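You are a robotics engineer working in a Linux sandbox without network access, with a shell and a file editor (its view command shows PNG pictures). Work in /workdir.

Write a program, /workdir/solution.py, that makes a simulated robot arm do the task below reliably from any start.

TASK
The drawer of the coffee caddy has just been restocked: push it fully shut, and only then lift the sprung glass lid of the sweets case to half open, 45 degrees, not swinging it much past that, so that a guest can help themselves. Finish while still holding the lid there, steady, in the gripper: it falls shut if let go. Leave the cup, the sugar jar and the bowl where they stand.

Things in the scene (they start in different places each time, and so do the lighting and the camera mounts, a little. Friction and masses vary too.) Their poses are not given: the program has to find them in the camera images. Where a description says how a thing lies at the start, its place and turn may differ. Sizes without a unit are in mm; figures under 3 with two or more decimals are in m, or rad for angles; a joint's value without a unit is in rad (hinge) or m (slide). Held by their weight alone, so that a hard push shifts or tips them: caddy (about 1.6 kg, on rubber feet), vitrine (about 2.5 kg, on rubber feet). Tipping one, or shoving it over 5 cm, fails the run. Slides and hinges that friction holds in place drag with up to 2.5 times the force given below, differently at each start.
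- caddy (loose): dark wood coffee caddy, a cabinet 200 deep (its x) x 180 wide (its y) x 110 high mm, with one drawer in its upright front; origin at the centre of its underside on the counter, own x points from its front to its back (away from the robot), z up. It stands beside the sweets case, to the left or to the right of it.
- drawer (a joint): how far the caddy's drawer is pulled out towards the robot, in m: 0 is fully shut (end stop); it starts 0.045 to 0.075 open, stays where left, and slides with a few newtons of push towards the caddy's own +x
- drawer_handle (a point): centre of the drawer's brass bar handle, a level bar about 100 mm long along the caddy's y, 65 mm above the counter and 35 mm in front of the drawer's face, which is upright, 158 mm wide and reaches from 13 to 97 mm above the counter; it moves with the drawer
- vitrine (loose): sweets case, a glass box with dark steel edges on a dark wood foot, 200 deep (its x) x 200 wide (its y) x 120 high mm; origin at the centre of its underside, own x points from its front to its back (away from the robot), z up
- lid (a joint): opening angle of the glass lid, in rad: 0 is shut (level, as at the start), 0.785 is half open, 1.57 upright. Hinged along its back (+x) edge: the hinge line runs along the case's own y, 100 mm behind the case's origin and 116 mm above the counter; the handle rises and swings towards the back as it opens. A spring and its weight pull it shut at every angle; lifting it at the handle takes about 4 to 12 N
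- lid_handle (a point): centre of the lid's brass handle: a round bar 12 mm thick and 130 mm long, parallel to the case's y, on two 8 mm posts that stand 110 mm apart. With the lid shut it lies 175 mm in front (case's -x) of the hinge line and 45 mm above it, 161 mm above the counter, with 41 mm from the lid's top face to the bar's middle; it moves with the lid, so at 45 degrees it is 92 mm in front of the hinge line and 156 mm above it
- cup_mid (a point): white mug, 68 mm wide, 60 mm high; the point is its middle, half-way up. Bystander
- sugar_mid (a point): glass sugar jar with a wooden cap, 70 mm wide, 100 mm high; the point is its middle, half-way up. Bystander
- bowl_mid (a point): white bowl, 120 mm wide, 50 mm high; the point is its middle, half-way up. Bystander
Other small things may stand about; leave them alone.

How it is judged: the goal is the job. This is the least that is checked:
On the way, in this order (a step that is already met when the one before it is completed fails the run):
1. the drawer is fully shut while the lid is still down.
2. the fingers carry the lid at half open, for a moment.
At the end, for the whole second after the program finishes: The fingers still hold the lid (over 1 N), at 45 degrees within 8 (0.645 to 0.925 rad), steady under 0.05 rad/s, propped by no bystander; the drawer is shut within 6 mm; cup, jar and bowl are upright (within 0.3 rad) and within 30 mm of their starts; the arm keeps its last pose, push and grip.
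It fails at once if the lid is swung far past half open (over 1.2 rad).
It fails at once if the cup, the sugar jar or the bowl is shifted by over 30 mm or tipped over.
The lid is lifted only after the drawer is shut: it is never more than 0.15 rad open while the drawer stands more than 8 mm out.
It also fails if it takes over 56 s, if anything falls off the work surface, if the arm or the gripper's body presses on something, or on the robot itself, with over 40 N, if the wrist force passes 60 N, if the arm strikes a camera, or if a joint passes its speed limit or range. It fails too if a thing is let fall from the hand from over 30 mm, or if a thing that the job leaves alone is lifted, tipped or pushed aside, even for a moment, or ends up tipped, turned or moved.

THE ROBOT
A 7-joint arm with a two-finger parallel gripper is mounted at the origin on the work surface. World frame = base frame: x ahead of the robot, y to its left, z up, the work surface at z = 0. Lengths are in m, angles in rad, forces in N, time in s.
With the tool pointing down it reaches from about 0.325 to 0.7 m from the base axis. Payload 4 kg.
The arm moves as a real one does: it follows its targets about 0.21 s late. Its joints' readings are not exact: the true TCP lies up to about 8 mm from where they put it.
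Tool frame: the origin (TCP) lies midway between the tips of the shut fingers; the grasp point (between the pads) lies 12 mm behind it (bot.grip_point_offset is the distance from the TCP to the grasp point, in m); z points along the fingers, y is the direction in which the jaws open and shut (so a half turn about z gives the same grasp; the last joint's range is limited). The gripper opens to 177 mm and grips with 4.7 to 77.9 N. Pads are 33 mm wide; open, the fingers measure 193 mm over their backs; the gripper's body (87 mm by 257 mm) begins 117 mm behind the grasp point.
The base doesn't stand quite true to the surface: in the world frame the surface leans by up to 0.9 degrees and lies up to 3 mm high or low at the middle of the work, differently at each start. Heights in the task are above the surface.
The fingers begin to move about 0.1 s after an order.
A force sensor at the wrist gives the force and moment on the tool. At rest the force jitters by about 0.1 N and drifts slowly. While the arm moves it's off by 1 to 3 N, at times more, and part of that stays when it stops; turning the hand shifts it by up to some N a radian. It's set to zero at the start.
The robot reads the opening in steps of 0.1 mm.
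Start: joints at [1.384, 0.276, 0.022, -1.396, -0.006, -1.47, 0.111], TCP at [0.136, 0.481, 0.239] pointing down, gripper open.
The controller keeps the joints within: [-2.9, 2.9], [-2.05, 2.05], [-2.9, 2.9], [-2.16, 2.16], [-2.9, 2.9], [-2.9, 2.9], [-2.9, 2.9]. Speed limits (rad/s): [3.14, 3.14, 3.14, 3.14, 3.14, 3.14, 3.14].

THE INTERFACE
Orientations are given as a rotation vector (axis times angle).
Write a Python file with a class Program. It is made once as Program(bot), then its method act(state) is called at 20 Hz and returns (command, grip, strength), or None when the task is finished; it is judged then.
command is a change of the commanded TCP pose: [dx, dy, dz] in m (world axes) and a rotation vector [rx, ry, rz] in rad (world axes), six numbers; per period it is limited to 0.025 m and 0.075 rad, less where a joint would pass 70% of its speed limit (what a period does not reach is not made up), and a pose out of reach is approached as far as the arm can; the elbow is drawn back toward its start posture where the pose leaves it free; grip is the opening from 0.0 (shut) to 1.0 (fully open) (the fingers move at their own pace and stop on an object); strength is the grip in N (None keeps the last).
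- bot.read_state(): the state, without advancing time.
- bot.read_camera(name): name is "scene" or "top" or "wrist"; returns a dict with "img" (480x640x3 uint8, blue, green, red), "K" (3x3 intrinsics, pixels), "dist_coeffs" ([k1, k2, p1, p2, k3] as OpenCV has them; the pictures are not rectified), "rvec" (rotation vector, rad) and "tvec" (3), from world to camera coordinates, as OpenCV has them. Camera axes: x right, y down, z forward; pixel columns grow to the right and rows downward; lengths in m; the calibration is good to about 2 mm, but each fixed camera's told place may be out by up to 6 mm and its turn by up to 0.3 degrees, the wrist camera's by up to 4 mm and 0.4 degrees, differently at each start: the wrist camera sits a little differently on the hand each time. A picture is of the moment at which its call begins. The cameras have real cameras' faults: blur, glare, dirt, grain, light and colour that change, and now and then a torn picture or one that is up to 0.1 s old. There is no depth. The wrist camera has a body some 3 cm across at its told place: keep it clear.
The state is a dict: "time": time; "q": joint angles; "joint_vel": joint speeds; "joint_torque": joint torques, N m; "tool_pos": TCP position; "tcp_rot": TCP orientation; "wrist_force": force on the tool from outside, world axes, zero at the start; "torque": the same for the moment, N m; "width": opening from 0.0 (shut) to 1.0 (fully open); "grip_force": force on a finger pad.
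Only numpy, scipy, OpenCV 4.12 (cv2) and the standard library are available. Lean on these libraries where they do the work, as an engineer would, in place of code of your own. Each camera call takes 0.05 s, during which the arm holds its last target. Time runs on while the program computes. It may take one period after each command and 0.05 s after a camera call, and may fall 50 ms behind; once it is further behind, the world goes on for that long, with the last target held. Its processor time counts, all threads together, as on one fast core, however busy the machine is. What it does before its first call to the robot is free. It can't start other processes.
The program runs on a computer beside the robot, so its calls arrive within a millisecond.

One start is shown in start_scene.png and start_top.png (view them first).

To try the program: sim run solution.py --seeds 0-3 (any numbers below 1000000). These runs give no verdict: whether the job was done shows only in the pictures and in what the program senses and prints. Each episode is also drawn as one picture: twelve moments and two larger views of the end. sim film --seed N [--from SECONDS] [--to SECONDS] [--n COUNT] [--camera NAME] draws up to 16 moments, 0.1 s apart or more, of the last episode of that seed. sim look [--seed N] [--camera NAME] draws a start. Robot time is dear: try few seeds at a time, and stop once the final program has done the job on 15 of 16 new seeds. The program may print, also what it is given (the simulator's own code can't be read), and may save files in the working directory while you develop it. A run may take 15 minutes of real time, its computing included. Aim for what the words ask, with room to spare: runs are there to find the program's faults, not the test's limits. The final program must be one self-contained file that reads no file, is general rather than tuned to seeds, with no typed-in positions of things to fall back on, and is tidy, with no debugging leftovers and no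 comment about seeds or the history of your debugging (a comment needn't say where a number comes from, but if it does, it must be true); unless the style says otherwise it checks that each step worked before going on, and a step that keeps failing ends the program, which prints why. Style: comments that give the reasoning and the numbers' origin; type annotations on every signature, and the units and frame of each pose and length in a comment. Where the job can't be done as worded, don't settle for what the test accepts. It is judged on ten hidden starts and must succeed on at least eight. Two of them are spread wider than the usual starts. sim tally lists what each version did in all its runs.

View /workdir/start_scene.png

View /workdir/start_top.png

```bash
cd /workdir; ls -la; sim --help; nproc; python3 -V
```

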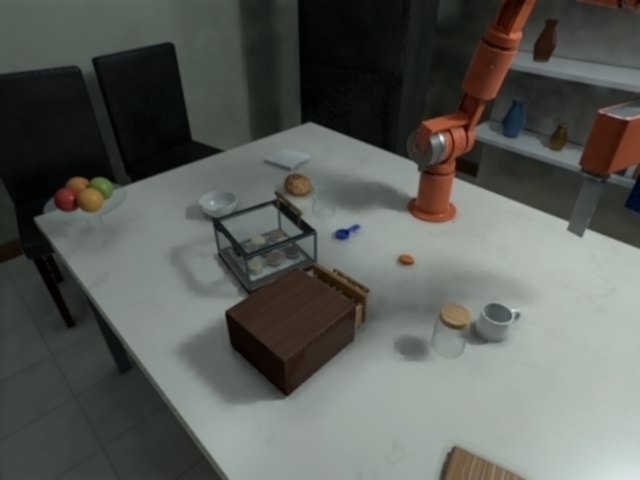

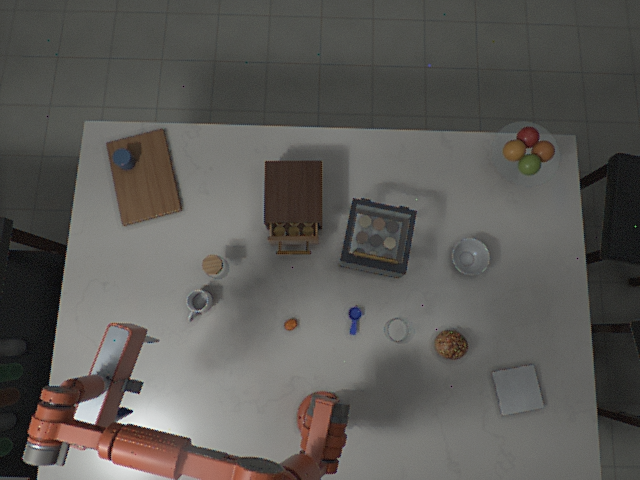

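```text
total 752
drwxr-xr-x  3 agent agent   4096 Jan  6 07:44 .
drwxr-xr-x 23 root  root    4096 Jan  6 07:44 ..
drwxr-xr-x  2 agent agent   4096 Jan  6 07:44 pics
-rw-r--r--  1 agent agent 316652 Jan  1  1970 start_scene.png
-rw-r--r--  1 agent agent 435185 Jan  1  1970 start_top.png
usage: sim [-h] {run,look,film,tally} ...

positional arguments:
  {run,look,film,tally}

options:
  -h, --help            show this help message and exit
4
Python 3.13.15
```

```bash
cd /workdir; for c in run look film tally; do sim $c --help; done; ls pics; python3 -c "import cv2,scipy,numpy;print(cv2.__version__,scipy.__version__,numpy.__version__)"; pip list 2>/dev/null | head -40; sim look --seed 1 --camera wrist
```

```text
usage: sim run [-h] [--seeds SEEDS] [--film] program

positional arguments:
  program

options:
  -h, --help     show this help message and exit
  --seeds SEEDS
  --film
usage: sim look [-h] [--seed SEED] [--camera CAMERA]

options:
  -h, --help       show this help message and exit
  --seed SEED
  --camera CAMERA
usage: sim film [-h] [--seed SEED] [--from START] [--to STOP] [--n N]
                [--camera CAMERA]

options:
  -h, --help       show this help message and exit
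  --seed SEED
  --from START
  --to STOP
  --n N
  --camera CAMERA
usage: sim tally [-h] [program]

positional arguments:
  program

options:
  -h, --help  show this help message and exit
4.12.0 1.16.1 2.3.5
picture: /workdir/pics/look_1.png
```

```bash
cd /workdir; mkdir -p looks; cp pics/look_1.png looks/w1.png; for s in 0 1 2 3 4 5 6 7 8 9 10 11; do sim look --seed $s --camera top >/dev/null; cp pics/look_$s.png looks/t$s.png; done; python3 -c "
import cv2,numpy as np
ims=[cv2.imread(f'looks/t{s}.png') for s in range(12)];print(ims[0].shape)
cv2.imwrite('m.png',np.vstack([np.hstack([i[80:420,100:580] for i in ims[r*4:r*4+4]]) for r in range(3)]))"
```

View /workdir/m.png

View /workdir/looks/w1.png

```text
cp: cannot stat 'pics/look_0.png': No such file or directory
[ WARN:0@0.009] global loadsave.cpp:275 findDecoder imread_('looks/t0.png'): can't open/read file: check file path/integrity
Traceback (most recent call last):
  File "<string>", line 3, in <module>
    ims=[cv2.imread(f'looks/t{s}.png') for s in range(12)];print(ims[0].shape)
                                                                 ^^^^^^^^^^^^
AttributeError: 'NoneType' object has no attribute 'shape'
```

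```text
The path /workdir/m.png does not exist. Please provide a valid path.
```

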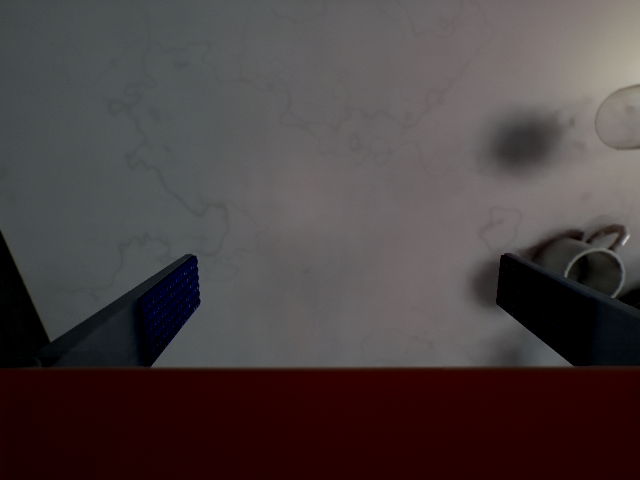

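```bash
cd /workdir; ls pics; python3 -c "
import cv2,numpy as np
ims=[cv2.imread(f'pics/look_{s+2}.png') for s in range(12)];print(ims[0].shape)
cv2.imwrite('m.png',np.vstack([np.hstack([i[80:420,100:580] for i in ims[r*4:r*4+4]]) for r in range(3)]))"
```

View /workdir/m.png

```text
look_1.png
look_10.png
look_11.png
look_12.png
look_13.png
look_2.png
look_3.png
look_4.png
look_5.png
look_6.png
look_7.png
look_8.png
look_9.png
(480, 640, 3)
```

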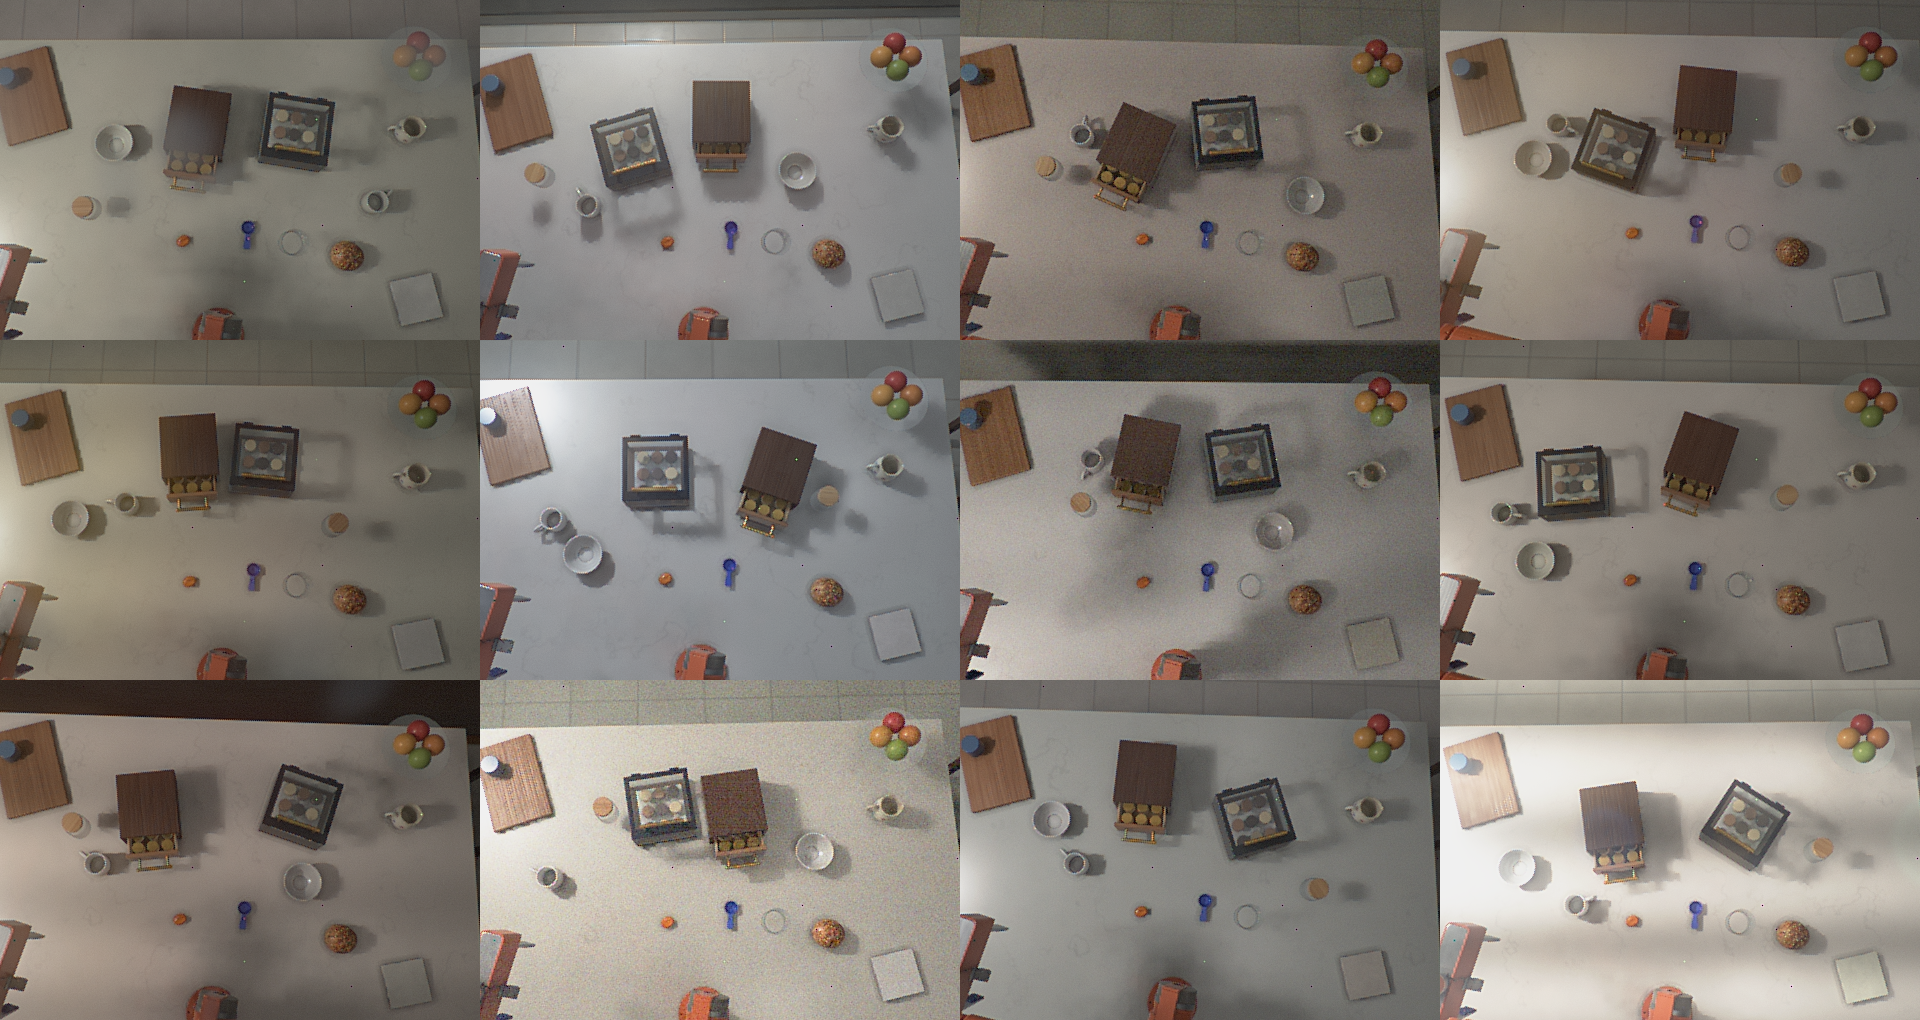

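```bash
cd /workdir; mkdir -p data; cat > cap.py <<'E'
import numpy as np, pickle, os, time
class Program:
    def __init__(s,bot):
        s.bot=bot
        d={n:[bot.read_camera(n) for _ in range(3 if n!='wrist' else 1)] for n in('top','scene','wrist')}
        d['state']=bot.read_state()
        k=str(time.time_ns())
        pickle.dump(d,open(f'data/c{k}.pkl','wb'))
        print(k,bot.grip_point_offset,[a for a in dir(bot) if a[0]!='_'])
    def act(s,st): return None
E
time sim run cap.py --seeds 0-15; ls data pics; python3 -c "
import pickle,glob,numpy as np,cv2
np.set_printoptions(precision=4,suppress=True)
for f in sorted(glob.glob('data/c*'))[:2]:
  d=pickle.load(open(f,'rb'));print(d['state'])
  for n in ('top','scene','wrist'):
    c=d[n][0];R=cv2.Rodrigues(np.array(c['rvec']))[0];print(n,c['K'],c['dist_coeffs'],R,-R.T@c['tvec'])
"
```

```text
seed 0: ran (1.65 s)
  peaks (forces smoothed over 0.04 s; joint_speed as a share of its limit): {'wrist_N': 0.04, 'joint_speed': 0.0}
  printed:
    1799221615673429694 0.0115 ['MotionError', 'grip_point_offset', 'read_camera', 'read_state']
seed 1: ran (1.65 s)
  peaks (forces smoothed over 0.04 s; joint_speed as a share of its limit): {'wrist_N': 0.49, 'joint_speed': 0.0}
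  printed:
    1799221615813123574 0.0115 ['MotionError', 'grip_point_offset', 'read_camera', 'read_state']
seed 2: ran (1.65 s)
  peaks (forces smoothed over 0.04 s; joint_speed as a share of its limit): {'wrist_N': 0.02, 'joint_speed': 0.0}
  printed:
    1799221615777530349 0.0115 ['MotionError', 'grip_point_offset', 'read_camera', 'read_state']
seed 3: ran (1.65 s)
  peaks (forces smoothed over 0.04 s; joint_speed as a share of its limit): {'wrist_N': 0.66, 'joint_speed': 0.0}
  printed:
    1799221615419815213 0.0115 ['MotionError', 'grip_point_offset', 'read_camera', 'read_state']
seed 4: ran (1.65 s)
  peaks (forces smoothed over 0.04 s; joint_speed as a share of its limit): {'wrist_N': 0.57, 'joint_speed': 0.0}
  printed:
    1799221622070927110 0.0115 ['MotionError', 'grip_point_offset', 'read_camera', 'read_state']
seed 5: ran (1.65 s)
  peaks (forces smoothed over 0.04 s; joint_speed as a share of its limit): {'wrist_N': 0.03, 'joint_speed': 0.0}
  printed:
    1799221622221862138 0.0115 ['MotionError', 'grip_point_offset', 'read_camera', 'read_state']
seed 6: ran (1.65 s)
  peaks (forces smoothed over 0.04 s; joint_speed as a share of its limit): {'wrist_N': 0.34, 'joint_speed': 0.0}
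  printed:
    1799221622319156128 0.0115 ['MotionError', 'grip_point_offset', 'read_camera', 'read_state']
seed 7: ran (1.65 s)
  peaks (forces smoothed over 0.04 s; joint_speed as a share of its limit): {'wrist_N': 0.13, 'joint_speed': 0.0}
  printed:
    1799221622556259447 0.0115 ['MotionError', 'grip_point_offset', 'read_camera', 'read_state']
seed 8: ran (1.65 s)
  peaks (forces smoothed over 0.04 s; joint_speed as a share of its limit): {'wrist_N': 0.15, 'joint_speed': 0.0}
  printed:
    1799221628832663507 0.0115 ['MotionError', 'grip_point_offset', 'read_camera', 'read_state']
seed 9: ran (1.65 s)
  peaks (forces smoothed over 0.04 s; joint_speed as a share of its limit): {'wrist_N': 0.18, 'joint_speed': 0.0}
  printed:
    1799221629060146689 0.0115 ['MotionError', 'grip_point_offset', 'read_camera', 'read_state']
seed 10: ran (1.65 s)
  peaks (forces smoothed over 0.04 s; joint_speed as a share of its limit): {'wrist_N': 0.33, 'joint_speed': 0.0}
  printed:
    1799221629295674128 0.0115 ['MotionError', 'grip_point_offset', 'read_camera', 'read_state']
seed 11: ran (1.65 s)
  peaks (forces smoothed over 0.04 s; joint_speed as a share of its limit): {'wrist_N': 0.04, 'joint_speed': 0.0}
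  printed:
    1799221629047376440 0.0115 ['MotionError', 'grip_point_offset', 'read_camera', 'read_state']
seed 12: ran (1.65 s)
  peaks (forces smoothed over 0.04 s; joint_speed as a share of its limit): {'wrist_N': 0.11, 'joint_speed': 0.0}
  printed:
    1799221636261064750 0.0115 ['MotionError', 'grip_point_offset', 'read_camera', 'read_state']
seed 13: ran (1.65 s)
  peaks (forces smoothed over 0.04 s; joint_speed as a share of its limit): {'wrist_N': 0.14, 'joint_speed': 0.0}
  printed:
    1799221636486978371 0.0115 ['MotionError', 'grip_point_offset', 'read_camera', 'read_state']
seed 14: ran (1.65 s)
  peaks (forces smoothed over 0.04 s; joint_speed as a share of its limit): {'wrist_N': 0.07, 'joint_speed': 0.0}
  printed:
    1799221636681350501 0.0115 ['MotionError', 'grip_point_offset', 'read_camera', 'read_state']
seed 15: ran (1.65 s)
  peaks (forces smoothed over 0.04 s; joint_speed as a share of its limit): {'wrist_N': 0.56, 'joint_speed': 0.0}
  printed:
    1799221637125618118 0.0115 ['MotionError', 'grip_point_offset', 'read_camera', 'read_state']
16 run
data:
c1799221615419815213.pkl
c1799221615673429694.pkl
c1799221615777530349.pkl
c1799221615813123574.pkl
c1799221622070927110.pkl
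c1799221622221862138.pkl
c1799221622319156128.pkl
c1799221622556259447.pkl
c1799221628832663507.pkl
c1799221629047376440.pkl
c1799221629060146689.pkl
c1799221629295674128.pkl
c1799221636261064750.pkl
c1799221636486978371.pkl
c1799221636681350501.pkl
c1799221637125618118.pkl

pics:
look_1.png
look_10.png
look_11.png
look_12.png
look_13.png
look_2.png
look_3.png
look_4.png
look_5.png
look_6.png
look_7.png
look_8.png
look_9.png
{'time': 0.35, 'q': array([ 1.382 ,  0.2799,  0.026 , -1.4002, -0.006 , -1.4678,  0.1132]), 'joint_vel': array([ 0.    , -0.0031, -0.    ,  0.0038, -0.0012, -0.0003, -0.0001]), 'joint_torque': array([  0.5507, -21.5785,  -0.5439,  11.7024,  -1.6379,   0.0401,
         0.0169]), 'tool_pos': array([0.1353, 0.4806, 0.2348]), 'tcp_rot': array([ 2.5034,  1.8924, -0.0082]), 'wrist_force': array([-0.1829, -0.0294, -0.7571]), 'torque': array([-0.0031,  0.0118, -0.0015]), 'grip_force': 0.0, 'width': 0.9999098083427284}
top [[461.06     0.     322.1   ]
 [  0.     460.9133 239.1867]
 [  0.       0.       1.    ]] [ 0.0076 -0.0499 -0.0001 -0.0005  0.0331] [[ 0.0232 -0.9997 -0.0082]
 [-0.9838 -0.0214 -0.1781]
 [ 0.1779  0.0122 -0.984 ]] [ 0.2485 -0.0063  1.48  ]
scene [[426.4267   0.     319.5   ]
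 [  0.     426.4267 239.5   ]
 [  0.       0.       1.    ]] [-0.05  0.06  0.    0.    0.  ] [[-0.7337  0.6793 -0.0147]
 [ 0.4346  0.4526 -0.7786]
 [-0.5223 -0.5777 -0.6273]] [1.0526 0.5818 0.7449]
wrist [[391.55   0.   316.2 ]
 [  0.   390.62 238.8 ]
 [  0.     0.     1.  ]] [-0.0504  0.0613  0.0001  0.0006 -0.0209] [[ 0.9621 -0.2726 -0.0006]
 [-0.2664 -0.9408  0.2097]
 [-0.0577 -0.2016 -0.9778]] [0.134  0.5552 0.4585]
{'time': 0.35, 'q': array([ 1.3853,  0.2757,  0.0261, -1.4001, -0.0062, -1.4678,  0.1119]), 'joint_vel': array([ 0.0006,  0.0008,  0.0006,  0.0006,  0.0005, -0.0006, -0.0008]), 'joint_torque': array([ -0.0776, -28.7924,  -0.9865,  11.6733,  -1.626 ,  -0.0199,
         0.0049]), 'tool_pos': array([0.1339, 0.481 , 0.2369]), 'tcp_rot': array([ 2.5013,  1.8997, -0.0032]), 'wrist_force': array([-0.0233,  0.0324,  0.0632]), 'torque': array([-0.0092,  0.0056,  0.0044]), 'grip_force': 0.0, 'width': 0.9999098083427284}
top [[461.06     0.     322.1   ]
 [  0.     460.9133 239.1867]
 [  0.       0.       1.    ]] [ 0.0076 -0.0499 -0.0001 -0.0005  0.0331] [[-0.0073 -0.9999 -0.0072]
 [-0.9827  0.0085 -0.1849]
 [ 0.185   0.0057 -0.9827]] [ 0.264  -0.0229  1.4614]
scene [[426.4267   0.     319.5   ]
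 [  0.     426.4267 239.5   ]
 [  0.       0.       1.    ]] [-0.05  0.06  0.    0.    0.  ] [[-0.7417  0.6706  0.0143]
 [ 0.4132  0.4737 -0.7777]
 [-0.5283 -0.5709 -0.6284]] [1.0453 0.5879 0.757 ]
wrist [[391.55   0.   316.2 ]
 [  0.   390.62 238.8 ]
 [  0.     0.     1.  ]] [-0.0504  0.0613  0.0001  0.0006 -0.0209] [[ 0.9634 -0.2682 -0.0008]
 [-0.2623 -0.9428  0.2057]
 [-0.0559 -0.198  -0.9786]] [0.1319 0.5547 0.4609]

real	0m28.303s
user	0m0.034s
sys	0m0.001s
```

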